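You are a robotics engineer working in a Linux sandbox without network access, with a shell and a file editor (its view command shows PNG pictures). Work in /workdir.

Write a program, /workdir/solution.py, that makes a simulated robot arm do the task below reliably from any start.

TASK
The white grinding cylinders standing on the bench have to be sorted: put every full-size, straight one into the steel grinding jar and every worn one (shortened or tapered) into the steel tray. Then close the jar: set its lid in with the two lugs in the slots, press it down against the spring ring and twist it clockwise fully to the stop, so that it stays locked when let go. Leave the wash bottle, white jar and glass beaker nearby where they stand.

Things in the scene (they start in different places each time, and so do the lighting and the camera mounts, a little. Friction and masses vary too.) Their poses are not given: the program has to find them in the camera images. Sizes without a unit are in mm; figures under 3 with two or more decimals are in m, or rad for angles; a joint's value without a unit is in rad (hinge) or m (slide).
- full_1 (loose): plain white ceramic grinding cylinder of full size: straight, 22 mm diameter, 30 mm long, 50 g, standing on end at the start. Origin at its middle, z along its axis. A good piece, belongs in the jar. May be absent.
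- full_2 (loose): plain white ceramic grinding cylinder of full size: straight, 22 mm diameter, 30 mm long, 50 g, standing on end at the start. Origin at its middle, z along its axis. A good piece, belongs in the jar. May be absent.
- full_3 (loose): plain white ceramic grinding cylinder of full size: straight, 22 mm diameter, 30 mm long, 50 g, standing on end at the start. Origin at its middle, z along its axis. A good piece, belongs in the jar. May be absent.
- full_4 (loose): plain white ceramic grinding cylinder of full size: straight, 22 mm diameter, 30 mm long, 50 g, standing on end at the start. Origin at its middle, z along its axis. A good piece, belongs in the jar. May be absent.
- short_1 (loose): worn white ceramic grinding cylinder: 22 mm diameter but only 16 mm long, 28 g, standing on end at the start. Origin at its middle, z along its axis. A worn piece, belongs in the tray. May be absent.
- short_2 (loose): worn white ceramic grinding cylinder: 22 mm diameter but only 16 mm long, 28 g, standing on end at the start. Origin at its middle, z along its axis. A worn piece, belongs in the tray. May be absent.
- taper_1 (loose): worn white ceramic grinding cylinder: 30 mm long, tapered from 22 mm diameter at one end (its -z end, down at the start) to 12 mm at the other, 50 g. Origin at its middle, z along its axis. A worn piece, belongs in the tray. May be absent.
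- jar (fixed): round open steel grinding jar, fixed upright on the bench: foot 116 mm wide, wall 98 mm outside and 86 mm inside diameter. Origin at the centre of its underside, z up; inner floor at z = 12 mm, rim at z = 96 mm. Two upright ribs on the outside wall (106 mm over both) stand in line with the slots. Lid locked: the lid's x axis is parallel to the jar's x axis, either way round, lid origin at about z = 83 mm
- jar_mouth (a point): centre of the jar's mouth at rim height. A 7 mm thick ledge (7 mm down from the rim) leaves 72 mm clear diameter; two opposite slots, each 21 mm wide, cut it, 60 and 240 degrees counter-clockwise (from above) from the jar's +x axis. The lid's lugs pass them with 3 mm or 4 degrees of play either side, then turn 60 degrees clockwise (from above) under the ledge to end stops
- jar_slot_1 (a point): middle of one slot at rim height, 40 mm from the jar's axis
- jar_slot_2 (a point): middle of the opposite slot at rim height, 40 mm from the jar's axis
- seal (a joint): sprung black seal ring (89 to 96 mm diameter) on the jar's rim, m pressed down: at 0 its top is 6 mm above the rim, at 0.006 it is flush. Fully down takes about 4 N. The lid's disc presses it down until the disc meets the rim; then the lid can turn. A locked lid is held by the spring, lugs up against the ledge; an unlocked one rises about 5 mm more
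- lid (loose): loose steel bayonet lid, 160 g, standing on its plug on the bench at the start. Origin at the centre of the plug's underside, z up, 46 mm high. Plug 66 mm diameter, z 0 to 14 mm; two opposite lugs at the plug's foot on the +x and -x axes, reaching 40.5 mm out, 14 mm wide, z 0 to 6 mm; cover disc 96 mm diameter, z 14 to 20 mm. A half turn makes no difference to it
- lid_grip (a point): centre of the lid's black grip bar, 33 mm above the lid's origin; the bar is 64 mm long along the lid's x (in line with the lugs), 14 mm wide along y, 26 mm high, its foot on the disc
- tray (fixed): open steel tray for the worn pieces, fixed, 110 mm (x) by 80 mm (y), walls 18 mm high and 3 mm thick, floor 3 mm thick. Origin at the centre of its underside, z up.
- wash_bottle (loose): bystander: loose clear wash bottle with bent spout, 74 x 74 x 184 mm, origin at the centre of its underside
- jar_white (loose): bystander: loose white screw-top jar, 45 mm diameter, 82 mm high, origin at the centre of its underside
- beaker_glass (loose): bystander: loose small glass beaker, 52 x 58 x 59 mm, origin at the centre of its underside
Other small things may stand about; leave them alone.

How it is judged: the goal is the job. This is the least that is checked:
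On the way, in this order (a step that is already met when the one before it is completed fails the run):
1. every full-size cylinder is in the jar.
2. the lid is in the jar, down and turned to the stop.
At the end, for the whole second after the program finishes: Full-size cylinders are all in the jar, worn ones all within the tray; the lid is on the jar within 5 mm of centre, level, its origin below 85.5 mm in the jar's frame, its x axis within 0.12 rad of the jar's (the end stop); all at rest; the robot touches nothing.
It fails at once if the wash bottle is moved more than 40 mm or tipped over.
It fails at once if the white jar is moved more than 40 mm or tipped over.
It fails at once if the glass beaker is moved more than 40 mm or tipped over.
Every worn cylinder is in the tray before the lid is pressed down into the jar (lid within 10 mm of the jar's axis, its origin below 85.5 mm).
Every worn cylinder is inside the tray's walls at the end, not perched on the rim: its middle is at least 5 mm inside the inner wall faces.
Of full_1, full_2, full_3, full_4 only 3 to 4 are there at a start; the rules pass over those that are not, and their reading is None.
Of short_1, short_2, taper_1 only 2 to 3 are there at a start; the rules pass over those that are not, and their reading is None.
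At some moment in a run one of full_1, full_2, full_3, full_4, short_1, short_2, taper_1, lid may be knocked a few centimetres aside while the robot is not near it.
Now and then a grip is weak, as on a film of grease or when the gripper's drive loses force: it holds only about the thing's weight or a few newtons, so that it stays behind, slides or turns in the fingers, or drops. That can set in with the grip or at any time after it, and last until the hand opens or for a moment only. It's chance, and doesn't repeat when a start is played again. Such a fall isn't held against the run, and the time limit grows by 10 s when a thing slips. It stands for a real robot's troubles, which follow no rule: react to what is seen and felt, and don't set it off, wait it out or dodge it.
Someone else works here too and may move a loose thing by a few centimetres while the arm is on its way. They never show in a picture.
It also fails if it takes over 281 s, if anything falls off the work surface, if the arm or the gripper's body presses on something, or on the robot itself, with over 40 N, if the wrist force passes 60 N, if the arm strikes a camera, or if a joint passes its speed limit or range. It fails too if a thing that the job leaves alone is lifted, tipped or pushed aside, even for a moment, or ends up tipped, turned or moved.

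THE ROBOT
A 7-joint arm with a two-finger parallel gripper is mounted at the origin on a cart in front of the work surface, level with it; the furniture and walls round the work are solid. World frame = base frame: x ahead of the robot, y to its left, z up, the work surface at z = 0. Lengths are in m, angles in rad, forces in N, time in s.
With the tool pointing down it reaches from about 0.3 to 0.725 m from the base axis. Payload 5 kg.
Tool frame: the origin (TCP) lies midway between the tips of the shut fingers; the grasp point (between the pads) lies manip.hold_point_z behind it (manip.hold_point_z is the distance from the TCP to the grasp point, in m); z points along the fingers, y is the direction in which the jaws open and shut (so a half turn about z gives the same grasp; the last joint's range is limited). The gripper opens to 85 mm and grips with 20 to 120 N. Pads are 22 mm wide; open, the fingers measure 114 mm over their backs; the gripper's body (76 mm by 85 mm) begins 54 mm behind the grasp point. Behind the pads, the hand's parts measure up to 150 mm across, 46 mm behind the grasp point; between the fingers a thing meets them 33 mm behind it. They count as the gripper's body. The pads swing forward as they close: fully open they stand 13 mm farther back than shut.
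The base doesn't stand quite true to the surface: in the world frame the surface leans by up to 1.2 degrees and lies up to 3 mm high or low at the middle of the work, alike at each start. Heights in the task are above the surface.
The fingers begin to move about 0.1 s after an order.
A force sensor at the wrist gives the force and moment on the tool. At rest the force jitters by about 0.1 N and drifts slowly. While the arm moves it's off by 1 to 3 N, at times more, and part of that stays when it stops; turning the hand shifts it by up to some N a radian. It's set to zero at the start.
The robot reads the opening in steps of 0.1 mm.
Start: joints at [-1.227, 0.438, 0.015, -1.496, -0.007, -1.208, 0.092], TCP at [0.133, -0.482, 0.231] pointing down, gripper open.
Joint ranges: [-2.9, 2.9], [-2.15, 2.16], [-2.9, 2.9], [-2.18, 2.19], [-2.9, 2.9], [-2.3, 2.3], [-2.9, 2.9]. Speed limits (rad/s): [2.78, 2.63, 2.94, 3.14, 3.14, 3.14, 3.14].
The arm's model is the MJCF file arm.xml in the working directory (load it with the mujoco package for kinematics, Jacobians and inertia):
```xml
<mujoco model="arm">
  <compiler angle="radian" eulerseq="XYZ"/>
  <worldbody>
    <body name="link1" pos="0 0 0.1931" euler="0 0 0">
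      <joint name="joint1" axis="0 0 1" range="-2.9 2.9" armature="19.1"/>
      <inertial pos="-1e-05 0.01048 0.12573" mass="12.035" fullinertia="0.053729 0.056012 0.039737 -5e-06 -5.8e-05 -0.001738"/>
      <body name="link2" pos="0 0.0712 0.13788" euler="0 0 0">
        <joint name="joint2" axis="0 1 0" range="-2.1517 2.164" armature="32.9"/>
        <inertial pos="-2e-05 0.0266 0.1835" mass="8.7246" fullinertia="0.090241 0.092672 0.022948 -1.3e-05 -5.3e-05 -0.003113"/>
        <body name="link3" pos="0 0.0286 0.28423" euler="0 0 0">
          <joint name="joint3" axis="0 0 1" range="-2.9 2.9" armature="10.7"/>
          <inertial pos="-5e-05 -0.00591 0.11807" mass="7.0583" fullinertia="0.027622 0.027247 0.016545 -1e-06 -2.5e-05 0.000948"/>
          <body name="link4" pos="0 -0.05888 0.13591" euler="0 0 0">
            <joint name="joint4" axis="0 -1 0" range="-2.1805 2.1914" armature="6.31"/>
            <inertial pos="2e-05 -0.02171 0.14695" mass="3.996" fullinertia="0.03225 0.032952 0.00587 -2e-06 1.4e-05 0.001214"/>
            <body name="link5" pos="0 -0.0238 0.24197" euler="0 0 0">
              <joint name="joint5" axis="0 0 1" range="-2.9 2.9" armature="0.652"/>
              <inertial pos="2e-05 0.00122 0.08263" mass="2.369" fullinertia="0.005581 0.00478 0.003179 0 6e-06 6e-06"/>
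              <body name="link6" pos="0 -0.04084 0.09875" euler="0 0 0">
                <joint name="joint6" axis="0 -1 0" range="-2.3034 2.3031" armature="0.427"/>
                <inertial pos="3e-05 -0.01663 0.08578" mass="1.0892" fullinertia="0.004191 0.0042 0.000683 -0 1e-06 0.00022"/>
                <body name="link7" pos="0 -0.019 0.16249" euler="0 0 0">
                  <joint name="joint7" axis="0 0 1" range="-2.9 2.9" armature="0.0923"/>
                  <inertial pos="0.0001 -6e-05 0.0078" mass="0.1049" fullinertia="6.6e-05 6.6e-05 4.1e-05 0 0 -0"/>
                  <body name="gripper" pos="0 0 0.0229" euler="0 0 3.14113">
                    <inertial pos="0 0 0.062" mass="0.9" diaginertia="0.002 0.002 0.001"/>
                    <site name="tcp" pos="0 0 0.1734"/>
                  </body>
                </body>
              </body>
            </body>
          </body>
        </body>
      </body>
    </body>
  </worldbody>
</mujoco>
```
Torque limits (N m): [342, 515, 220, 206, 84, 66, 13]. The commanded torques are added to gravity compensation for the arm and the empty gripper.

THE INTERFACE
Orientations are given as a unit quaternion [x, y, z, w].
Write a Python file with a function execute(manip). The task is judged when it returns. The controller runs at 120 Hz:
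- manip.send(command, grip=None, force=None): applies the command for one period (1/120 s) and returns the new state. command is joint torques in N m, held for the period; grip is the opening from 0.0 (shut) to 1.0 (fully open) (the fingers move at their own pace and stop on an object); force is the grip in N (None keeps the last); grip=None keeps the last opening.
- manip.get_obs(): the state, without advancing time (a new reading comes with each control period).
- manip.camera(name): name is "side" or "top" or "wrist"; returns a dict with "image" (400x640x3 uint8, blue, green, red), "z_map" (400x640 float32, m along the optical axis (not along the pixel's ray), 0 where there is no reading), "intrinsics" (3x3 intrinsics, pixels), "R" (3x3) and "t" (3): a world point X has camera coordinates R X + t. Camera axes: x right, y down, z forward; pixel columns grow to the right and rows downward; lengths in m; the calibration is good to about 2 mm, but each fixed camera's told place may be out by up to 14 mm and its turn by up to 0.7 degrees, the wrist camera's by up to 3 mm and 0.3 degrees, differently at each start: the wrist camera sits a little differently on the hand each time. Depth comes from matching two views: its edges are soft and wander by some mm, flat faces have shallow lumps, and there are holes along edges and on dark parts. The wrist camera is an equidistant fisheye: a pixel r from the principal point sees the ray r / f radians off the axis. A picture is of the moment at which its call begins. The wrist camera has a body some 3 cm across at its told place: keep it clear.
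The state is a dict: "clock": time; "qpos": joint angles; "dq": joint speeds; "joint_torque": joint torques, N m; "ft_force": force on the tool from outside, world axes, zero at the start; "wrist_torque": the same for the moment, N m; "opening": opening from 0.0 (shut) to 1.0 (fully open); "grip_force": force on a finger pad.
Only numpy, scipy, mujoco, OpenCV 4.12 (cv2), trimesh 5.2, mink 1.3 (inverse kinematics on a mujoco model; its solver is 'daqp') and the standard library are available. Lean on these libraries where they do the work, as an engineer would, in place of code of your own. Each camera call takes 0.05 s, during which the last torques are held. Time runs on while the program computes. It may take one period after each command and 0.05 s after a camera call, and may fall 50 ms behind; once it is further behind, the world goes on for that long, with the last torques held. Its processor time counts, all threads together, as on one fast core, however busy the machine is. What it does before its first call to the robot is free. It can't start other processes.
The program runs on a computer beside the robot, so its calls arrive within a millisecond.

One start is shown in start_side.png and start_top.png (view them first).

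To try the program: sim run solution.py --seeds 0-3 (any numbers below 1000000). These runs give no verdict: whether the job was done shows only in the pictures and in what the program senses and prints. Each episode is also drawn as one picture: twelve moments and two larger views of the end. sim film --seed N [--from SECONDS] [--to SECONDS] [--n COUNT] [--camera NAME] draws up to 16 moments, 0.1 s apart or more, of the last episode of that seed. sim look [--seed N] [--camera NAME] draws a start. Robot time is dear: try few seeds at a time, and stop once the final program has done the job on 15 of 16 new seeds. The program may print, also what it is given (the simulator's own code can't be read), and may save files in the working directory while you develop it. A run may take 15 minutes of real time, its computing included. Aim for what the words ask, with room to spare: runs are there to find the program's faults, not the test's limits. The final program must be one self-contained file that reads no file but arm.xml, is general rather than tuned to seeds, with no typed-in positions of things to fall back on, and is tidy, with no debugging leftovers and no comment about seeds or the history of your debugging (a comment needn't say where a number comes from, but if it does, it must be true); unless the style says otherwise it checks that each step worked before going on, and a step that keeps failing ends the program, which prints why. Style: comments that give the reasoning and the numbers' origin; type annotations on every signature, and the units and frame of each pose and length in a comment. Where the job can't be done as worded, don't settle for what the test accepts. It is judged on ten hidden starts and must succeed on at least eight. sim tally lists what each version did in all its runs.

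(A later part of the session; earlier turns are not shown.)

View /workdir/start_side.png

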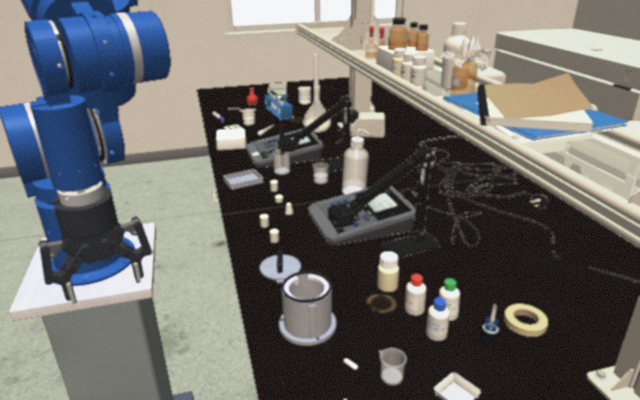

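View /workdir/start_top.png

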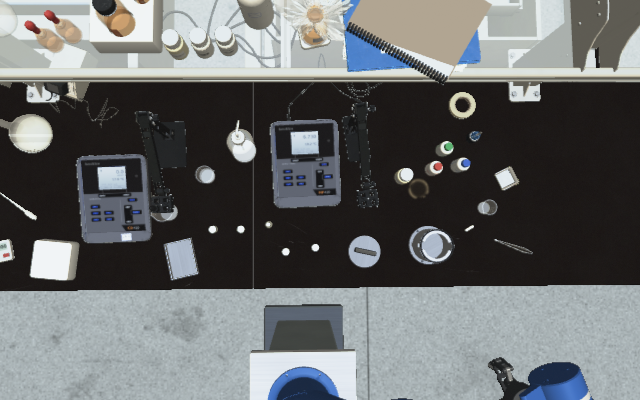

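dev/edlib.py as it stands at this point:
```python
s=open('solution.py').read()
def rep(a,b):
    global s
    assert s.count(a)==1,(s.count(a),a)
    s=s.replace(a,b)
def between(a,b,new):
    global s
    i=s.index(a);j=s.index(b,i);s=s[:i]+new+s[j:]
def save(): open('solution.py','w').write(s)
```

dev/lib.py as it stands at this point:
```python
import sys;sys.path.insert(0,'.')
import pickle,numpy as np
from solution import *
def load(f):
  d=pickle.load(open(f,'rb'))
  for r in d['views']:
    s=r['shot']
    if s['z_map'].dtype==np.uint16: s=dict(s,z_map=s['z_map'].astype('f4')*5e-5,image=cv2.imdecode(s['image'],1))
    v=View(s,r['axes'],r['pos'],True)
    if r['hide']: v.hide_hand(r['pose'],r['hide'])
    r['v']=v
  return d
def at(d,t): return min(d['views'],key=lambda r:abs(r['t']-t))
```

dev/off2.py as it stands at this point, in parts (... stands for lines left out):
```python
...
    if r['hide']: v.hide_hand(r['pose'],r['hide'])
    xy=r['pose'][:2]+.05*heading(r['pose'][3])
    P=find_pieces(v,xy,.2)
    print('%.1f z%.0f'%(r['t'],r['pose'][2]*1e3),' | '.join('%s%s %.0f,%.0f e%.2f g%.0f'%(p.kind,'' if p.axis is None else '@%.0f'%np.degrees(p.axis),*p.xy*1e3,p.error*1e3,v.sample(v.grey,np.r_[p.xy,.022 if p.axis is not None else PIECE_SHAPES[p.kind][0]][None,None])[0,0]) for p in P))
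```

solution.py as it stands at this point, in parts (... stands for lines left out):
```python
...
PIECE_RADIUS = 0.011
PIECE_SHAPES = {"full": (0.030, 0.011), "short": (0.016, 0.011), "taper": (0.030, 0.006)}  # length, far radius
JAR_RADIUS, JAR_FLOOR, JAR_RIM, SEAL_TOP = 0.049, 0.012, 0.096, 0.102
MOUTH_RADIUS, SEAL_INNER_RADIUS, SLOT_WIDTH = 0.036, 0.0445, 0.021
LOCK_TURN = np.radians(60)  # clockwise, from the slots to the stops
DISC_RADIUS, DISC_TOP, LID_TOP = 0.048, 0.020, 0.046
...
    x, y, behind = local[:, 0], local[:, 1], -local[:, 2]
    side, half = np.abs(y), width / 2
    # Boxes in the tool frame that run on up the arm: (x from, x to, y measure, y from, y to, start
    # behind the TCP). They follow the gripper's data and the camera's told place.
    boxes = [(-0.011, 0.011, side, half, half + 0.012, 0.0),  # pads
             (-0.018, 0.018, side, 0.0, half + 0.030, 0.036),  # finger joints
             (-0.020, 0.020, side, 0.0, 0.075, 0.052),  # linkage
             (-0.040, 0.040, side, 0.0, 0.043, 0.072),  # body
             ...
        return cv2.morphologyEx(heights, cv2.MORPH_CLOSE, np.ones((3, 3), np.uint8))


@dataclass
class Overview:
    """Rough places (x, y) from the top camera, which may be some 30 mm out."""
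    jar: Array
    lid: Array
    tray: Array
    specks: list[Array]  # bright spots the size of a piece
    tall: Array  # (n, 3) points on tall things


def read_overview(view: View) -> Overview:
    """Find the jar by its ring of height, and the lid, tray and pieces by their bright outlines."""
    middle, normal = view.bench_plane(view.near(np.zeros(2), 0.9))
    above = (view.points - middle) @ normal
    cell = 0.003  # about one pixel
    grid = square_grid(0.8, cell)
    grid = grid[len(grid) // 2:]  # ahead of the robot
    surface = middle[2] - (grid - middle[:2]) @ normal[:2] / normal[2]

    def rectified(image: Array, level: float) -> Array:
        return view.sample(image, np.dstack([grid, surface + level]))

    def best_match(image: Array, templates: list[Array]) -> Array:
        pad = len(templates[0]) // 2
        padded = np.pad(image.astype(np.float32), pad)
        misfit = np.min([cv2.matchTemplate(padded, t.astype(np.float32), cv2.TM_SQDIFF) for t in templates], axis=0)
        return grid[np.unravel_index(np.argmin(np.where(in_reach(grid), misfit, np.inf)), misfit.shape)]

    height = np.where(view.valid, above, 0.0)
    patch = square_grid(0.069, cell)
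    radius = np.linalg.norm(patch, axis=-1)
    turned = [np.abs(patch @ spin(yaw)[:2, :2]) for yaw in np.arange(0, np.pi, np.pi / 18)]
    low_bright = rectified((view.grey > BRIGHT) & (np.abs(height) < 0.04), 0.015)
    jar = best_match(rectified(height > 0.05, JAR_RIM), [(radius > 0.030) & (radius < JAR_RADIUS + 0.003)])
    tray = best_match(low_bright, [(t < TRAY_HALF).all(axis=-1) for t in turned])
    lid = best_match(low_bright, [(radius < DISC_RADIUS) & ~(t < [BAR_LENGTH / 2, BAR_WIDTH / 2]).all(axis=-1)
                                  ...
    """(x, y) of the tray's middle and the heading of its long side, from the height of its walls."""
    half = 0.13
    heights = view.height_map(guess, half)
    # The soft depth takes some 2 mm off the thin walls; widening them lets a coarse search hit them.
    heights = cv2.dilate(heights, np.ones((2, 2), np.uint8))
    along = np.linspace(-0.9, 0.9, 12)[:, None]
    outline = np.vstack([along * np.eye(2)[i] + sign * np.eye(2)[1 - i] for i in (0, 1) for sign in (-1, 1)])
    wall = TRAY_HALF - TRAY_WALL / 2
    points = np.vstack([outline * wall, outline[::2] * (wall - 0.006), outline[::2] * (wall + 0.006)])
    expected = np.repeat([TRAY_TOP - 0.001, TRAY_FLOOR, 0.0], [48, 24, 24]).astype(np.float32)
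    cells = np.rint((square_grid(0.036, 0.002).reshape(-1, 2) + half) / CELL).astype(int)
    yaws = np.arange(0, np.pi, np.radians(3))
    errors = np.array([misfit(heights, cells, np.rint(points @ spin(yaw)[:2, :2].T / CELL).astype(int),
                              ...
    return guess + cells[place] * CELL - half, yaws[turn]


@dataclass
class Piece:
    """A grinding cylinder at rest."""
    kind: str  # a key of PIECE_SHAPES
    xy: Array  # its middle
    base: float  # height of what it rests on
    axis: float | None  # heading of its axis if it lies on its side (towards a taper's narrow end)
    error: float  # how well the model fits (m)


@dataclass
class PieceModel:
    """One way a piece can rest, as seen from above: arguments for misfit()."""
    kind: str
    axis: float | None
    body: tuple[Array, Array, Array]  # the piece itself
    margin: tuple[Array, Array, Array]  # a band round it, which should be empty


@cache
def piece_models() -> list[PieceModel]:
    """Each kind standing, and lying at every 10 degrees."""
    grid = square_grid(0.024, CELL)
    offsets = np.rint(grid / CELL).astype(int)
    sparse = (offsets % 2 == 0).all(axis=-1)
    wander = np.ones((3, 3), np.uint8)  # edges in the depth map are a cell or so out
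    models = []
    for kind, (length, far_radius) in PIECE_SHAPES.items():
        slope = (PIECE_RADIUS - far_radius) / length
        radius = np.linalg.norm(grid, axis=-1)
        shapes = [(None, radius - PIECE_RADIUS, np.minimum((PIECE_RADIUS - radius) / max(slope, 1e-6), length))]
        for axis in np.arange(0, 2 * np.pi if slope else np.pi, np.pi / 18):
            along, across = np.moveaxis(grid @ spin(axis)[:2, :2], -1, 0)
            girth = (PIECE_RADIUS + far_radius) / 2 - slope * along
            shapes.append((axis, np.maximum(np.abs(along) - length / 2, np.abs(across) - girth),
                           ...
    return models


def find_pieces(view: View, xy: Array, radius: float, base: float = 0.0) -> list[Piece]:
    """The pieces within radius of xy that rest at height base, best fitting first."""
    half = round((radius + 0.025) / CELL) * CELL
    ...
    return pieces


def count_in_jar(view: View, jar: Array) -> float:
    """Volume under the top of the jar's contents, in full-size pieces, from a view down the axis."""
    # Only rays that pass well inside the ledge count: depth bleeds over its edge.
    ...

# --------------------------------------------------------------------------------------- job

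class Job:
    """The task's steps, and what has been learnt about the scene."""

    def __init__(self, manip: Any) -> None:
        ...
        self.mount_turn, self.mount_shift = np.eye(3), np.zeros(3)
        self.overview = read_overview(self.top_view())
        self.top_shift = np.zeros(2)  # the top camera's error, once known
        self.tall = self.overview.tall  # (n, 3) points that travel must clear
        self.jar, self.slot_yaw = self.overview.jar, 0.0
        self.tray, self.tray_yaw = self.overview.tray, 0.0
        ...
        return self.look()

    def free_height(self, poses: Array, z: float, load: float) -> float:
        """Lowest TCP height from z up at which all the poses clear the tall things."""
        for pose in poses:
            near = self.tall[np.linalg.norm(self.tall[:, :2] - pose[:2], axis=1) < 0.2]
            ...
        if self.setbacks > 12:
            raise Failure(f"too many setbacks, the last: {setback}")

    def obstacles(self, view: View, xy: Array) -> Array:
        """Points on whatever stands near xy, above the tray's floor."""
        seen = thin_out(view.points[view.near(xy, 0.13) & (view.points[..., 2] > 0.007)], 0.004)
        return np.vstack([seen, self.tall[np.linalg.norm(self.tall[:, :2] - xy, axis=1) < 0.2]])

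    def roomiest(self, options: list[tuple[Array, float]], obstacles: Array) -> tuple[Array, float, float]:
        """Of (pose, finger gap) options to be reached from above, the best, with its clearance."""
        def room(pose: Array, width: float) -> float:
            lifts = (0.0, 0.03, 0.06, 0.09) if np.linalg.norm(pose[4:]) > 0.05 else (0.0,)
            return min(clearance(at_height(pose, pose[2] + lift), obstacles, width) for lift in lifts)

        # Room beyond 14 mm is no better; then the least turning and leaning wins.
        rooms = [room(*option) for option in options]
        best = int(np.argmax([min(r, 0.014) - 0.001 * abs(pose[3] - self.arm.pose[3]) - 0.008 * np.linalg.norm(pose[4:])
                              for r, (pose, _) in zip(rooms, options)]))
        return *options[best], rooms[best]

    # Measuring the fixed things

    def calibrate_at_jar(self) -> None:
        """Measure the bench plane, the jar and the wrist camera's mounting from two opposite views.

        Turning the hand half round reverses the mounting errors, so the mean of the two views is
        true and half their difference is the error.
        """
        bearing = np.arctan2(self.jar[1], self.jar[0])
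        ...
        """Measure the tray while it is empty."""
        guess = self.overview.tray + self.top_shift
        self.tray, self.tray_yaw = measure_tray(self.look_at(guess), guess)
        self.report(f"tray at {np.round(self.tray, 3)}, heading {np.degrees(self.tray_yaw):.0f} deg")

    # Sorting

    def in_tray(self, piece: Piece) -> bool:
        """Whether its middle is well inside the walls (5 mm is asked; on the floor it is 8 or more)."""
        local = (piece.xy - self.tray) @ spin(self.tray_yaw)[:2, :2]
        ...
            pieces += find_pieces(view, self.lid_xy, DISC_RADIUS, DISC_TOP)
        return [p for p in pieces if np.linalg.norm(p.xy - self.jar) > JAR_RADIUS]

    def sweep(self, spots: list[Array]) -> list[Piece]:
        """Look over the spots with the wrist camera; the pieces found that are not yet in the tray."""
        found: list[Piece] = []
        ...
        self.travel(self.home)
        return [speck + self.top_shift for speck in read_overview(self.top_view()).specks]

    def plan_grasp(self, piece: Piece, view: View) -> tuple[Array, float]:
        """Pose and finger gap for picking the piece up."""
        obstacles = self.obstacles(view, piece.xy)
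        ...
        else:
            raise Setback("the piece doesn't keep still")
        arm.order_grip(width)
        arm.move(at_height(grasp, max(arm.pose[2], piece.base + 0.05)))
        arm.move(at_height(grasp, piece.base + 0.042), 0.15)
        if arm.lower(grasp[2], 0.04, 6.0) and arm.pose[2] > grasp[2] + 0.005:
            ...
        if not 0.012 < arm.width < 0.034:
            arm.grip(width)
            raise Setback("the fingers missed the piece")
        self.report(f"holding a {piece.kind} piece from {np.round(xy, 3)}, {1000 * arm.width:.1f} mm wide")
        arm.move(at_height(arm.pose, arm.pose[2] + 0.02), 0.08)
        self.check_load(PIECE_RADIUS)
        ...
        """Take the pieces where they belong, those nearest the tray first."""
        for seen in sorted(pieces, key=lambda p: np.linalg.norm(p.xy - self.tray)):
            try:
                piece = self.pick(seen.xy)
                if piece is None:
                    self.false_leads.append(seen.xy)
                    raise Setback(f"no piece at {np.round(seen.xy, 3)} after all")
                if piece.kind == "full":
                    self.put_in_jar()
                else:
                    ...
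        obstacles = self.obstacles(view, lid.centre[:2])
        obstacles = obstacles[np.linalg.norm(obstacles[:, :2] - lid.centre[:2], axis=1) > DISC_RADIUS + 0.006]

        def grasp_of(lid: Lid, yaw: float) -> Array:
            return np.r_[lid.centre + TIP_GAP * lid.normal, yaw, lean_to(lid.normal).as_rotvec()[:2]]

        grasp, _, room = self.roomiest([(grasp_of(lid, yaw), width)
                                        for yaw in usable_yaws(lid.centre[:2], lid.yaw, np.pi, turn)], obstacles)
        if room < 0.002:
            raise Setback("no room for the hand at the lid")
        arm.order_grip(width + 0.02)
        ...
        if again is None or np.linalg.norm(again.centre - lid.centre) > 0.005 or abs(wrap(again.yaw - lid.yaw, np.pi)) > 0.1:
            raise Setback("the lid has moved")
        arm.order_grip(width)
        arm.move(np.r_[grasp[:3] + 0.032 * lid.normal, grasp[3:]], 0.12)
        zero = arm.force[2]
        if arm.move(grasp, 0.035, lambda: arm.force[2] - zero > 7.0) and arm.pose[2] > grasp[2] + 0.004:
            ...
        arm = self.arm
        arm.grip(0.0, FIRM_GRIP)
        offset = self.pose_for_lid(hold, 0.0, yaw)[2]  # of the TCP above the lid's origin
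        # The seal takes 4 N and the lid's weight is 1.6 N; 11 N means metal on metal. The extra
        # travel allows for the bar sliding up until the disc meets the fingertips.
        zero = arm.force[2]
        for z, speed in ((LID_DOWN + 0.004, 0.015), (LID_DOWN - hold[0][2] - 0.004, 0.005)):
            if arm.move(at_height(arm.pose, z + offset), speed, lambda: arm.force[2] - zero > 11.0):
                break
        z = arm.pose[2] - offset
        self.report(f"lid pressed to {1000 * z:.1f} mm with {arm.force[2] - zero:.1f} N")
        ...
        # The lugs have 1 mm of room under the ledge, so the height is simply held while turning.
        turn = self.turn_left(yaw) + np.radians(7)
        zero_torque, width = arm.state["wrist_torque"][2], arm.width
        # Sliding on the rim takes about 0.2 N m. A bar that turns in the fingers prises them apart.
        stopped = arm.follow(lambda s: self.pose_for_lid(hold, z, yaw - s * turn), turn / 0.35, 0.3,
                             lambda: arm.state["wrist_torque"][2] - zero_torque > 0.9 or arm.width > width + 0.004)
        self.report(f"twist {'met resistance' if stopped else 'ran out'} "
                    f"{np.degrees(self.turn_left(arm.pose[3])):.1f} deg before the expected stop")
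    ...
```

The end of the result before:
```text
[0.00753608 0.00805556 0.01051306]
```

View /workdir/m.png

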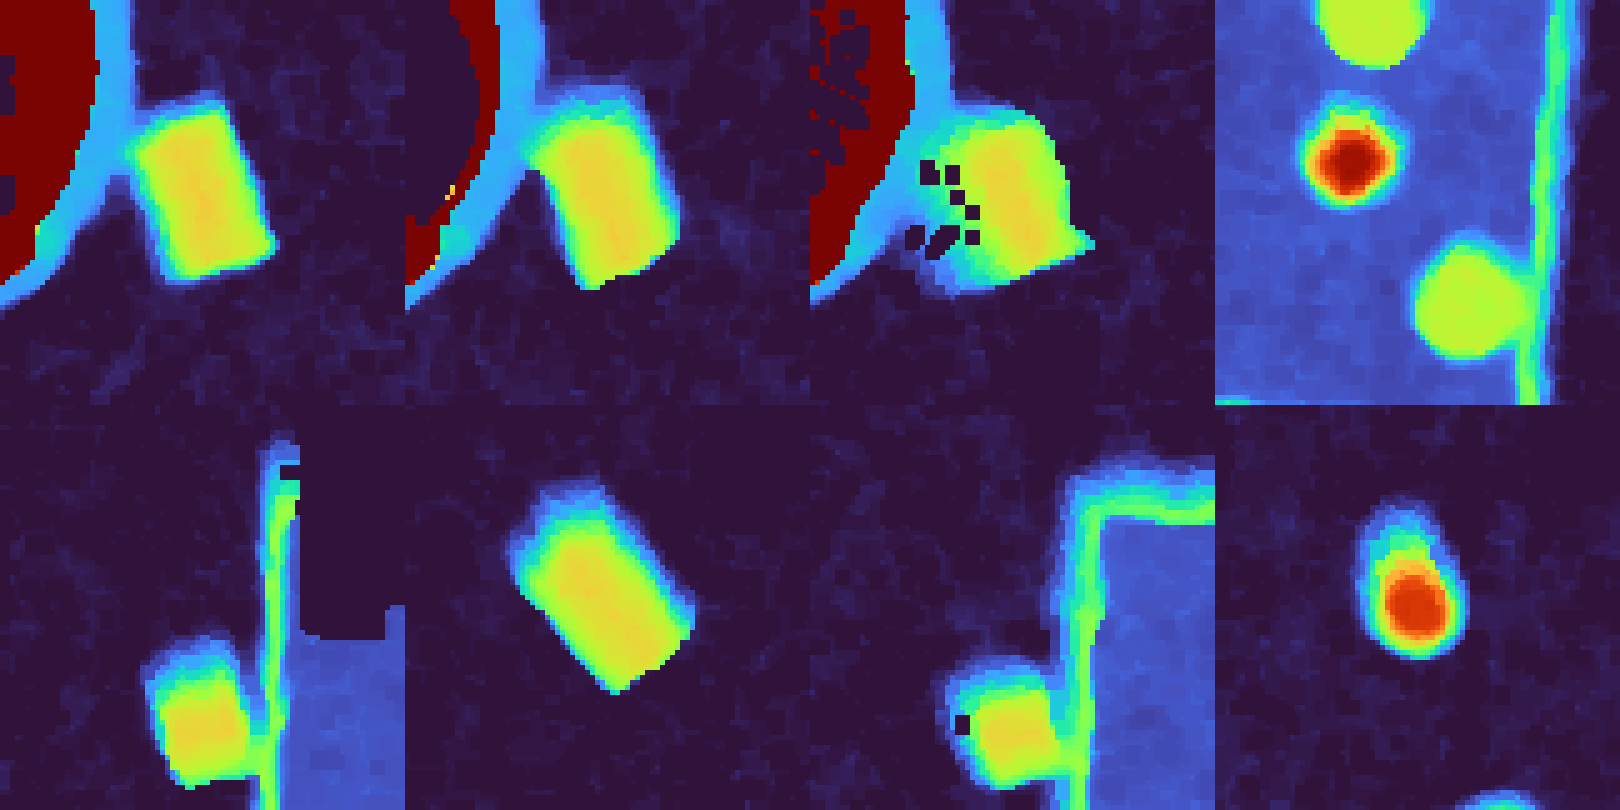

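```bash
cd /workdir; cat > dev/ed6.py <<'E'
from edlib import *
rep("MOUTH_RADIUS, SEAL_INNER","FOOT_RADIUS, FOOT_TOP = 0.058, 0.008  # the foot's thickness is not given: read off the wrist camera's depth\nMOUTH_RADIUS, SEAL_INNER")
rep('''    boxes = [(-0.011, 0.011, side, half, half + 0.012, 0.0),  # pads
''','''    boxes = [(-0.011, 0.011, side, half, half + 0.008, 0.0),  # pads
             (-0.011, 0.011, side, half, half + 0.0145, 0.016),  # their backs
''')
rep("They follow the gripper's data and the camera's told place.","They follow the gripper's data, its pictures and the camera's told place.")
between('''    cells = np.rint((square_grid(0.036''','''@dataclass
class Piece:''','''    middle, yaw = np.full(2, round(half / CELL)), 0.0  # middle is a cell of the map
    for reach, step, turns in ((18, 2, np.arange(0, 180, 3)), (2, 1, np.arange(-3, 3.1, 0.5))):
        cells = middle + step * square_grid(reach, 1).reshape(-1, 2)
        yaws = yaw + np.radians(turns)
        errors = np.array([misfit(heights, cells, np.rint(points @ spin(y)[:2, :2].T / CELL).astype(int),
                                  expected, expected) for y in yaws])
        turn, place = np.unravel_index(errors.argmin(), errors.shape)
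        middle, yaw = cells[place], yaws[turn]
    if errors.min() > 0.0025:
        raise Failure("the tray is not where the top camera showed it")
    return guess + middle * CELL - half, yaw


''')
rep('''    # The soft depth takes some 2 mm off the thin walls; widening them lets a coarse search hit them.
    heights = cv2.dilate(heights, np.ones((2, 2), np.uint8))
''','')
rep('''    expected = np.repeat([TRAY_TOP - 0.001, TRAY_FLOOR, 0.0], [48, 24, 24]).astype(np.float32)
''','''    # Wall tops (which the soft depth lowers by a millimetre), the floor inside and the bench outside.
    expected = np.repeat([TRAY_TOP - 0.001, TRAY_FLOOR, 0.0], [48, 24, 24]).astype(np.float32)
''')
rep("    error: float  # how well the model fits (m)\n","")
between('def find_pieces(','def count_in_jar','''def find_pieces(view: View, xy: Array, radius: float, support: Callable[[Array], Array]) -> list[Piece]:
    """The pieces within radius of xy; support gives the height of the known things at points (x, y)."""
    half = round((radius + 0.025) / CELL) * CELL
    base = support(xy + square_grid(half, CELL)).astype(np.float32)
    heights = np.maximum(view.height_map(xy, half) - base, 0)
    # A piece's middle is white, and on the ridge of a raised patch about as wide as a piece.
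    inset = cv2.distanceTransform((heights > 0.009).astype(np.uint8), cv2.DIST_L2, 5) * CELL
    widest = cv2.dilate(inset, np.ones((9, 9), np.uint8))
    cells = np.argwhere((inset > 0.005) & (inset > widest - 0.003) & (widest < 0.016)
                        & (heights > 0.012) & (heights < 0.036))
    cells = cells[np.linalg.norm(cells * CELL - half, axis=1) < radius]
    if not len(cells):
        return []
    tops = np.c_[xy + cells * CELL - half, (heights + base)[tuple(cells.T)]]
    white = view.sample(view.grey, tops[None])[0] > WHITE
    models = piece_models()
    scores = []
    for model in models:
        body, margin = misfit(heights, cells, *model.body), misfit(heights, cells, *model.margin)
        # A short piece also fits inside a lying full one, so the model that explains the most
        # area wins. Neighbours may fill up to 40 % of the margin.
        score = len(model.body[0]) * (0.002 - body) - 0.2 * len(model.margin[0]) * margin
        scores.append(np.where(white & (body < 0.0015) & (margin < 0.002), score, -np.inf))
    scores = np.array(scores)
    pieces = []
    while scores.max() > 0:
        index, cell = np.unravel_index(scores.argmax(), scores.shape)
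        pieces.append(Piece(models[index].kind, tops[cell, :2], float(base[tuple(cells[cell])]), models[index].axis))
        scores[:, np.linalg.norm(cells - cells[cell], axis=1) * CELL < 0.018] = -np.inf
    return pieces


''')
between('    def in_tray(','    def sweep(','''    def outside_tray(self, xy: Array) -> Array:
        """How far each (x, y) is beyond the tray's outer faces; negative within them."""
        return (np.abs((xy - self.tray) @ spin(self.tray_yaw)[:2, :2]) - TRAY_HALF).max(axis=-1)

    def in_tray(self, piece: Piece) -> bool:
        """Whether its middle is well inside the walls (5 mm is asked; on the floor it is 8 or more)."""
        return bool(self.outside_tray(piece.xy) < -TRAY_WALL - 0.0055)

    def pieces_in(self, view: View, xy: Array, radius: float) -> list[Piece]:
        """The pieces in a view near xy: on the bench, in the tray or dropped on the lid."""
        lid = find_lid(view, xy, radius + DISC_RADIUS)
        if lid is not None:
            self.lid_xy = lid.centre[:2]

        def support(points: Array) -> Array:
            """Heights of the jar, tray and lid, each a little wider for the soft depth."""
            to_jar, to_tray = np.linalg.norm(points - self.jar, axis=-1), self.outside_tray(points)
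            height = np.select([to_jar < JAR_RADIUS + 0.005, to_jar < FOOT_RADIUS,
                                to_tray < -TRAY_WALL - 0.001, to_tray < 0.001],
                               [LOOK_HEIGHT, FOOT_TOP, TRAY_FLOOR, TRAY_TOP])
            if lid is not None:
                local = (points - lid.centre[:2]) @ spin(lid.yaw)[:2, :2]
                height[np.linalg.norm(local, axis=-1) < DISC_RADIUS + 0.001] = lid.centre[2]
                height[(np.abs(local) < [BAR_LENGTH / 2 + 0.002, BAR_WIDTH / 2 + 0.002]).all(axis=-1)] = LOOK_HEIGHT
            return height

        return find_pieces(view, xy, radius, support)

''')
between('    def obstacles(','    # Measuring the fixed','''    def obstacles(self, view: View, xy: Array) -> Array:
        """Points on whatever stands near xy, above the tray's floor."""
        # Depth bleeds from bright things onto the dark pixels round them, which would fatten them.
        bright = view.grey > BRIGHT
        fringe = (cv2.dilate(bright.astype(np.uint8), np.ones((9, 9), np.uint8)) > 0) & ~bright
        seen = thin_out(view.points[view.near(xy, 0.13) & ~fringe & (view.points[..., 2] > 0.007)], 0.003)
        # The jar and the tray are known better than they are seen.
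        seen = seen[(np.linalg.norm(seen[:, :2] - self.jar, axis=1) > FOOT_RADIUS + 0.003)
                    & ((np.abs(self.outside_tray(seen[:, :2])) > 0.005) | (seen[:, 2] > TRAY_TOP + 0.003))]
        return np.vstack([seen, self.fixed[np.linalg.norm(self.fixed[:, :2] - xy, axis=1) < 0.2]])

    def roomiest(self, options: list[Grasp], obstacles: Array) -> tuple[Grasp, float]:
        """The best of several grasps to be reached from above, and its clearance."""
        def room(grasp: Grasp) -> float:
            lifts = (0.0, 0.015, 0.04, 0.08) if np.linalg.norm(grasp.pose[4:]) > 0.05 else (0.0,)
            return min(clearance(at_height(grasp.pose, grasp.pose[2] + lift), obstacles, grasp.width) for lift in lifts)

        # Room beyond 14 mm is no better; then the squarest grasp with the least turning wins.
        rooms = [room(grasp) for grasp in options]
        best = int(np.argmax([min(r, 0.014) - grasp.cost - 0.0005 * abs(grasp.pose[3] - self.arm.pose[3])
                              for r, grasp in zip(rooms, options)]))
        return options[best], rooms[best]

''')
rep('''class Job:
''','''@dataclass
class Grasp:
    """A way to bring the open fingers round a thing."""
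    pose: Array
    width: float  # gap between the pads on the way in (m)
    cost: float = 0.0  # clearance (m) worth giving up to have an ideal grasp instead


def grasps_for(piece: Piece, awkward: bool) -> list[Grasp]:
    """Square grasps from straight above or, if awkward, also those that help next to a wall.

    These open less, sit off centre or higher, are up to 30 degrees askew (closing squares the
    piece up) or lean about the jaws' axis, raised so that the pads' corners clear the bench.
    """
    length, diameter = PIECE_SHAPES[piece.kind][0], 2 * PIECE_RADIUS
    if piece.axis is None:
        lines = [(yaw, diameter, 0.0) for yaw in usable_yaws(piece.xy, 0.0, np.pi / 12)]
    else:
        lines = [(yaw, across * np.cos(skew) + along * abs(np.sin(skew)), cost + 0.004 * abs(skew))
                 for turn, across, along, cost in ((0.0, diameter, length, 0.0), (np.pi / 2, length, diameter, 0.002))
                 for skew in ((0.0, -0.26, 0.26, -0.52, 0.52) if awkward else (0.0,))
                 for yaw in usable_yaws(piece.xy, piece.axis + turn + skew, np.pi)]
    # (slack in the gap, shift along the tool's x axis, lean)
    styles = [(0.016, 0.0, 0.0)]
    if awkward:
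        styles += [(0.008, 0.0, 0.0)] + [(0.008, sign * 0.005, 0.0) for sign in (-1, 1)]
        styles += [(0.008, sign * shift, sign * lean) for sign in (-1, 1) for shift in (0.0, 0.005) for lean in (0.25, 0.5)]
    return [Grasp(np.r_[piece.xy + shift * heading(yaw), piece.base + TIP_GAP + 0.011 * abs(np.sin(lean)), yaw,
                        lean * heading(yaw + np.pi / 2)], size + slack, cost + 0.3 * abs(shift) + 0.005 * abs(lean))
            for yaw, size, cost in lines for slack, shift, lean in styles]


class Job:
''')
between('    def plan_grasp(','        arm.move(at_height(grasp, max(','''    def plan_grasp(self, piece: Piece, view: View) -> Grasp:
        """The grasp of the piece that keeps the hand clearest of everything else."""
        obstacles = self.obstacles(view, piece.xy)
        if piece.axis is None:
            own = np.linalg.norm(obstacles[:, :2] - piece.xy, axis=1) < PIECE_RADIUS + 0.005
        else:
            local = np.abs((obstacles[:, :2] - piece.xy) @ spin(piece.axis)[:2, :2])
            own = (local < [PIECE_SHAPES[piece.kind][0] / 2 + 0.005, PIECE_RADIUS + 0.005]).all(axis=1)
        own &= obstacles[:, 2] < piece.base + 0.036
        obstacles = np.vstack([obstacles[~own & (obstacles[:, 2] > piece.base + 0.004)],
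                               self.fixed[np.linalg.norm(self.fixed[:, :2] - piece.xy, axis=1) < 0.03]])
        for awkward, needed in ((False, 0.006), (True, 0.0)):
            grasp, room = self.roomiest(grasps_for(piece, awkward), obstacles)
            if room > needed:
                return grasp
        raise Setback(f"no room for the fingers round a {piece.kind} piece")

    def pick(self, piece: Piece) -> Piece:
        """Pick up a piece seen earlier; returns it as seen from close by."""
        arm = self.arm
        arm.order_grip(0.045)
        yaw = 0.0
        # Look, line up and look again, until two views agree on what it is and where.
        for attempt in range(5):
            self.travel(make_pose(piece.xy, HOVER_HEIGHT, yaw))
            view = self.look()
            before = piece
            pieces = [p for p in self.pieces_in(view, before.xy, 0.08) if not self.in_tray(p) and in_reach(p.xy)]
            if not pieces:
                self.false_leads.append(before.xy)
                raise Setback(f"no piece at {np.round(before.xy, 3)} after all")
            piece = min(pieces, key=lambda p: np.linalg.norm(p.xy - before.xy))
            plan = self.plan_grasp(piece, view)
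            agreed = piece.kind == before.kind and np.linalg.norm(piece.xy - before.xy) < 0.004
            if agreed and (attempt > 0 or abs(plan.pose[3] - yaw) < 0.3):
                break
            yaw = plan.pose[3]
        else:
            raise Setback("the views of a piece don't agree")
        grasp, width = plan.pose, plan.width
        arm.order_grip(width)
''')
rep("piece from {np.round(xy, 3)}","piece from {np.round(piece.xy, 3)}")
rep('''                piece = self.pick(seen.xy)
                if piece is None:
                    self.false_leads.append(seen.xy)
                    raise Setback(f"no piece at {np.round(seen.xy, 3)} after all")
''','''                piece = self.pick(seen)
''')
s_=None
import edlib
edlib.s=edlib.s.replace("self.tall","self.fixed")
rep("# (n, 3) points that travel must clear","# (n, 3) points on things that stay put and must be cleared")
rep("clear the tall things.","clear the fixed things.")
rep('''        self.fixed = np.vstack([tall[np.linalg.norm(tall[:, :2] - self.jar, axis=1) > 0.075], wall])
''','''        foot = [np.r_[self.jar + FOOT_RADIUS * heading(a), FOOT_TOP] for a in np.arange(0, 2 * np.pi, 0.05)]
        self.fixed = np.vstack([tall[np.linalg.norm(tall[:, :2] - self.jar, axis=1) > 0.075], wall, foot])
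''')
rep('''        self.report(f"tray at''','''        grid = self.tray + square_grid(0.07, 0.002).reshape(-1, 2)
        rim = grid[np.abs(self.outside_tray(grid) + TRAY_WALL / 2) < TRAY_WALL / 2]
        self.fixed = np.vstack([self.fixed, np.c_[rim, np.full(len(rim), TRAY_TOP)]])
        self.report(f"tray at''')
between('''        def grasp_of(lid''','''        if room < 0.002''','''        # A seated lid is going to be pressed level, so it is taken with the tool upright.
        normal = np.array([0.0, 0.0, 1.0]) if self.is_seated(lid) else lid.normal
        plan, room = self.roomiest([Grasp(np.r_[lid.centre + TIP_GAP * normal, yaw, lean_to(normal).as_rotvec()[:2]], width)
                                    for yaw in usable_yaws(lid.centre[:2], lid.yaw, np.pi, turn)], obstacles)
        grasp = plan.pose
''')
rep("grasp[:3] + 0.032 * lid.normal","grasp[:3] + 0.032 * normal")
rep('''        for z, speed in ((LID_DOWN + 0.004, 0.015), (LID_DOWN - hold[0][2] - 0.004, 0.005)):
            if arm.move(at_height(arm.pose, z + offset), speed, lambda: arm.force[2] - zero > 11.0):
''','''        for z, speed in ((LID_DOWN + 0.004, 0.015), (LID_DOWN - hold[0][2] - 0.004, 0.004)):
            if z + offset < arm.pose[2] and arm.move(at_height(arm.pose, z + offset), speed,
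                                                     lambda: arm.force[2] - zero > 10.0):
''')
rep('''        # The seal takes 4 N and the lid's weight is 1.6 N; 11 N means metal on metal. The extra
        # travel allows for the bar sliding up until the disc meets the fingertips.''','''        # The seal takes 4 N, so 10 N means metal on metal. The extra travel allows for the bar
        # sliding up until the disc meets the fingertips.''')
rep('''        stopped = arm.follow(lambda s: self.pose_for_lid(hold, z, yaw - s * turn), turn / 0.35, 0.3,
''','''        off = arm.pose - self.pose_for_lid(hold, z, yaw)  # eased out during the turn
        stopped = arm.follow(lambda s: self.pose_for_lid(hold, z, yaw - s * turn) + (1 - s) * off, turn / 0.35, 0.3,
''')
rep('''        # Sliding on the rim takes about 0.2 N m. A bar that turns in the fingers prises them apart.
        off = arm.pose - self.pose_for_lid(hold, z, yaw)  # eased out during the turn
''','''        off = arm.pose - self.pose_for_lid(hold, z, yaw)  # eased out during the turn
        # Sliding on the rim takes about 0.2 N m. A bar that turns in the fingers prises them apart.
''')
edlib.save()
E
python dev/ed6.py; sed -i 's/tall=j.tall/tall=j.fixed/' dev/rec.py
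cat > dev/off3.py <<'E'
from lib import *
import types,time
for f in sys.argv[1:]:
  d=load(f);j=Job.__new__(Job);j.jar=d['jar'];j.tray,j.tray_yaw=measure_tray(d['views'][5]['v'],d['tray']);print(f,j.tray,d['tray'],np.degrees([j.tray_yaw,d['tray_yaw']]))
  grid = j.tray + square_grid(0.07, 0.002).reshape(-1, 2);rim = grid[np.abs(j.outside_tray(grid) + TRAY_WALL / 2) < TRAY_WALL / 2]
  j.fixed=np.vstack([d['tall'],np.c_[rim, np.full(len(rim), TRAY_TOP)],[np.r_[j.jar + FOOT_RADIUS * heading(a), FOOT_TOP] for a in np.arange(0, 2 * np.pi, 0.05)]])
  j.arm=types.SimpleNamespace(pose=np.zeros(6))
  for r in d['views'][5:48]:
    if r['hide']!=.003: continue
    xy=r['pose'][:2]+.04*heading(r['pose'][3])
    P=j.pieces_in(r['v'],xy,.16)
    if P: print('%.1f z%.0f'%(r['t'],r['pose'][2]*1e3),' | '.join('%s%s %.0f,%.0f%s'%(p.kind,'' if p.axis is None else '@%.0f'%np.degrees(p.axis),*p.xy*1e3,' T' if j.in_tray(p) else '') for p in P))
    for p in P:
        if p.axis is not None and np.linalg.norm(p.xy-r['pose'][:2])<.012 and not j.in_tray(p):
            t=time.process_time()
            try: g=j.plan_grasp(p,r['v']);print('      grasp',g.pose.round(3),g.width,g.cost,time.process_time()-t)
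            except Setback as e: print('      ',e)
E
python dev/off3.py dev/rec_*.pkl
```

```text
dev/rec_429_197.pkl [0.439148   0.36151118] [0.439148   0.36351118] [178. 177.]
8.6 z150 short 464,225 | full 547,259
9.6 z150 short 537,184 | short 462,225 | taper 455,148 | full 549,259 | full 522,95 | full 458,54
10.7 z150 taper 455,148 | full 522,93 | full 459,-31 | full 459,53
11.9 z65 taper 455,148 | short 537,183 | short 463,225 | full 549,259 | full 522,95
18.6 z65 full 548,259 | short 536,184
28.5 z65 short 537,183 | full 523,96 | taper 455,149
40.9 z65 taper 456,148 | short 440,286 | full 522,95 | full 459,54
53.2 z65 full@60 509,-25 | full 522,94
64.6 z65 full@60 509,-24 | full 459,-30 | full 458,54
75.3 z65 full@60 508,-26 | full 459,-31
87.3 z150 full@70 508,-25
88.4 z150 full@70 508,-26
89.5 z150 taper 414,387 T | short 440,285 | short 471,362 T
90.5 z150 taper 414,387 T | short 470,361 T | short 440,286
91.4 z65 short 441,285 | short 470,363 T | taper 414,389 T
92.7 z65 short 441,284
105.1 z65 full@60 508,-26
      grasp [ 0.508 -0.026  0.004  1.047 -0.     0.   ] 0.038 0.0 0.011349142000000256
106.3 z65 full@60 508,-25
      grasp [ 0.508 -0.025  0.004  1.047 -0.     0.   ] 0.038 0.0 0.011283974000000363
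121.2 z150 taper 414,387 T | short 471,362 T | short 440,364 T
122.0 z150 taper 414,387 T | short 470,361 T | short 440,364 T
122.9 z150 taper 413,387 T | short 440,363 T | short 470,362 T
dev/rec_442_198.pkl [0.45229885 0.36979622] [0.45229885 0.36879622] [13.5 12. ]
10.3 z150 taper 535,180 | short 533,103 | full 447,-25 | full 448,143 | full 456,52
11.2 z150 full 445,-26 | full 456,50
12.6 z65 taper 535,181 | short 533,104 | full 449,144
24.2 z65 short 534,104 | full 456,53 | full 449,144
35.8 z65 short 533,104
47.6 z65 full 447,-24 | full 457,51
58.4 z65 full 446,-25
72.6 z150 taper 480,375 T | short 454,369 T
73.5 z150 taper 481,375 T | short 454,369 T
74.4 z150 taper 480,375 T | short 453,368 T
dev/rec_453_192.pkl [0.43501486 0.37177249] [0.43601486 0.37177249] [177.5 177. ]
8.0 z150 full 533,260 | short 455,226
9.0 z150 short 465,144 | short 456,225 | full 533,175 | full 534,260 | full 466,50
10.1 z150 full 463,48 | short 464,142 | full 462,-21
11.4 z65 full 534,260 | short 456,224 | full 532,176 | short 465,144
17.4 z65 full 535,259 | full 533,176
27.1 z65 full 534,175 | short 466,143
38.9 z65 short 464,143 | full 465,49
51.6 z65 full 465,48 | full 462,-20
62.4 z65 full@40 423,-40 | full 461,-20
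74.5 z150 full@40 422,-41
75.6 z150 full@40 422,-40
76.7 z150 short@120 425,320 | short 466,369 T
77.5 z150 short 466,370 T | short@120 425,320
78.4 z65 short 466,370 T | short@100 425,320
      grasp [ 0.425  0.315  0.007  1.485  0.249 -0.021] 0.03337386834923377 0.00379 0.08103269900000143
80.0 z65 full@40 423,-41
      grasp [ 0.423 -0.041  0.004  0.698 -0.     0.   ] 0.038 0.0 0.006661366000001223
81.0 z65 full@40 422,-41
      grasp [ 0.422 -0.041  0.004  0.698 -0.     0.   ] 0.038 0.0 0.00567600800000001
95.5 z150 short@120 424,320 | short 466,371 T
96.4 z150 short 466,371 T | short@120 424,320
97.2 z65 short 466,369 T | short@100 425,320
      grasp [ 0.424  0.315  0.007  1.485  0.249 -0.021] 0.03337386834923377 0.00379 0.08178793600000134
99.0 z150 short@120 424,320 | short 465,369 T
106.1 z65 short@100 424,321 | short 466,370 T
      grasp [ 0.424  0.316  0.007  1.485  0.249 -0.021] 0.03337386834923377 0.00379 0.08308942899999927
107.7 z150 short@120 424,320 | short 466,370 T
114.9 z65 short 466,370 T | short@100 425,321
      grasp [ 0.424  0.316  0.007  1.485  0.249 -0.021] 0.03337386834923377 0.00379 0.08204267099999996
116.6 z150 short@120 423,321 | short 466,370 T
123.7 z65 short 466,370 T | short@100 424,321
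      grasp [ 0.424  0.316  0.007  1.485  0.249 -0.021] 0.03337386834923377 0.00379 0.0816161520000005
125.4 z150 short@120 424,321 | short 467,369 T
dev/rec_463_374.pkl [0.41575189 0.35685625] [0.41675189 0.35785625] [178. 177.]
8.9 z150 short 457,224
9.9 z150 short 534,265 | short 457,225 | full 539,174 | taper 459,59 | full 465,136
11.0 z150 taper 458,58 | full 444,-5 | full 465,135
12.3 z65 short 534,264 | full 464,136 | short 457,224 | full 538,175
17.0 z65 short 536,264 | short 457,225 | full 539,176
24.0 z65 full 466,137 | full 539,174
34.6 z65 full 465,136 | short 456,224 | taper 458,60 | full 444,-3
47.4 z65 taper 459,59 | full 447,-4
59.1 z65 full 444,-3
71.2 z150 full@100 551,-277
74.5 z150 short 458,224 | short 423,336 T
75.4 z150 short 422,336 T | short 457,224 | taper 387,358 T
76.5 z65 short 457,224 | short 422,336 T
91.0 z75 full@90 552,-277
      grasp [ 0.552 -0.277  0.004 -1.571  0.     0.   ] 0.038 0.0 0.008219305999999094
93.9 z65 full@100 552,-278
      grasp [ 0.552 -0.278  0.004 -1.396  0.     0.   ] 0.038 0.0 0.007274358999998398
94.8 z65 full@90 552,-277
      grasp [ 0.552 -0.277  0.004 -1.571  0.     0.   ] 0.038 0.0 0.00751466500000042
95.7 z65 full@100 552,-278
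      grasp [ 0.552 -0.278  0.004 -1.396  0.     0.   ] 0.038 0.0 0.008034231999999975
110.4 z150 short 447,355 T | short 422,336 T
111.3 z150 short 422,336 T | taper 387,359 T | short 448,355 T
112.2 z150 taper 387,359 T | short 423,336 T | short 448,355 T
dev/rec_472_374.pkl [0.41151542 0.3675472 ] [0.41151542 0.3675472 ] [174. 174.]
8.3 z150 full 460,226
9.3 z150 taper 452,140 | short 531,259 | short 540,101 | full 454,49 | full 460,226 | full 536,183
10.2 z150 short 539,100 | taper 450,140 | full 461,-33 | full 535,181 | full 453,48
11.2 z150 full 461,-34 | full 454,48
12.7 z65 short 532,259 | taper 452,141 | short 540,101 | full 460,227 | full 536,183
23.9 z65 short 531,259 | full 537,183 | short 541,103
30.9 z65 short 541,101 | full 537,182 | taper 451,141
44.3 z65 short 503,157 | taper 452,140 | full 455,50
56.8 z65 short 503,158
57.7 z65 short 502,155 | full 455,50
69.6 z65 full 454,49 | full 462,-32
81.8 z65 full 462,-34
93.6 z150 short@30 505,-301
94.6 z150 full@20 499,-303
98.7 z150 taper 411,367 T | short 441,391 T | short 382,370 T
99.5 z65 short 440,390 T | short 383,370 T
102.8 z120 full@20 500,-303
      grasp [ 0.503 -0.299  0.007 -2.273 -0.191  0.161] 0.041998426088220395 0.00483 0.09678493799999899
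104.5 z150 short@50 504,-301
105.5 z150 full@20 499,-304
108.6 z150 taper 412,368 T
109.5 z150 taper 412,367 T | short 441,391 T | short 382,370 T
112.0 z120 full@20 498,-304
      grasp [ 0.499 -0.299  0.007  1.4   -0.246  0.043] 0.044965938422891705 0.00683 0.09623219700000263
113.6 z150 short@30 505,-301
114.7 z150 full@20 499,-304
117.7 z150 taper 412,368 T
118.7 z150 taper 412,367 T | short 441,391 T | short 382,370 T
121.2 z120 full@20 499,-303
      grasp [ 0.502 -0.299  0.007 -2.273 -0.191  0.161] 0.041998426088220395 0.00483 0.10168114499999703
122.8 z150 short@30 504,-302
123.8 z150 full@20 499,-304
126.9 z150 taper 413,367 T
127.8 z150 taper 412,368 T | short 441,391 T | short 382,370 T
130.3 z120 full@20 499,-303
      grasp [ 0.502 -0.299  0.007 -2.273 -0.191  0.161] 0.041998426088220395 0.00483 0.0969867839999985
```

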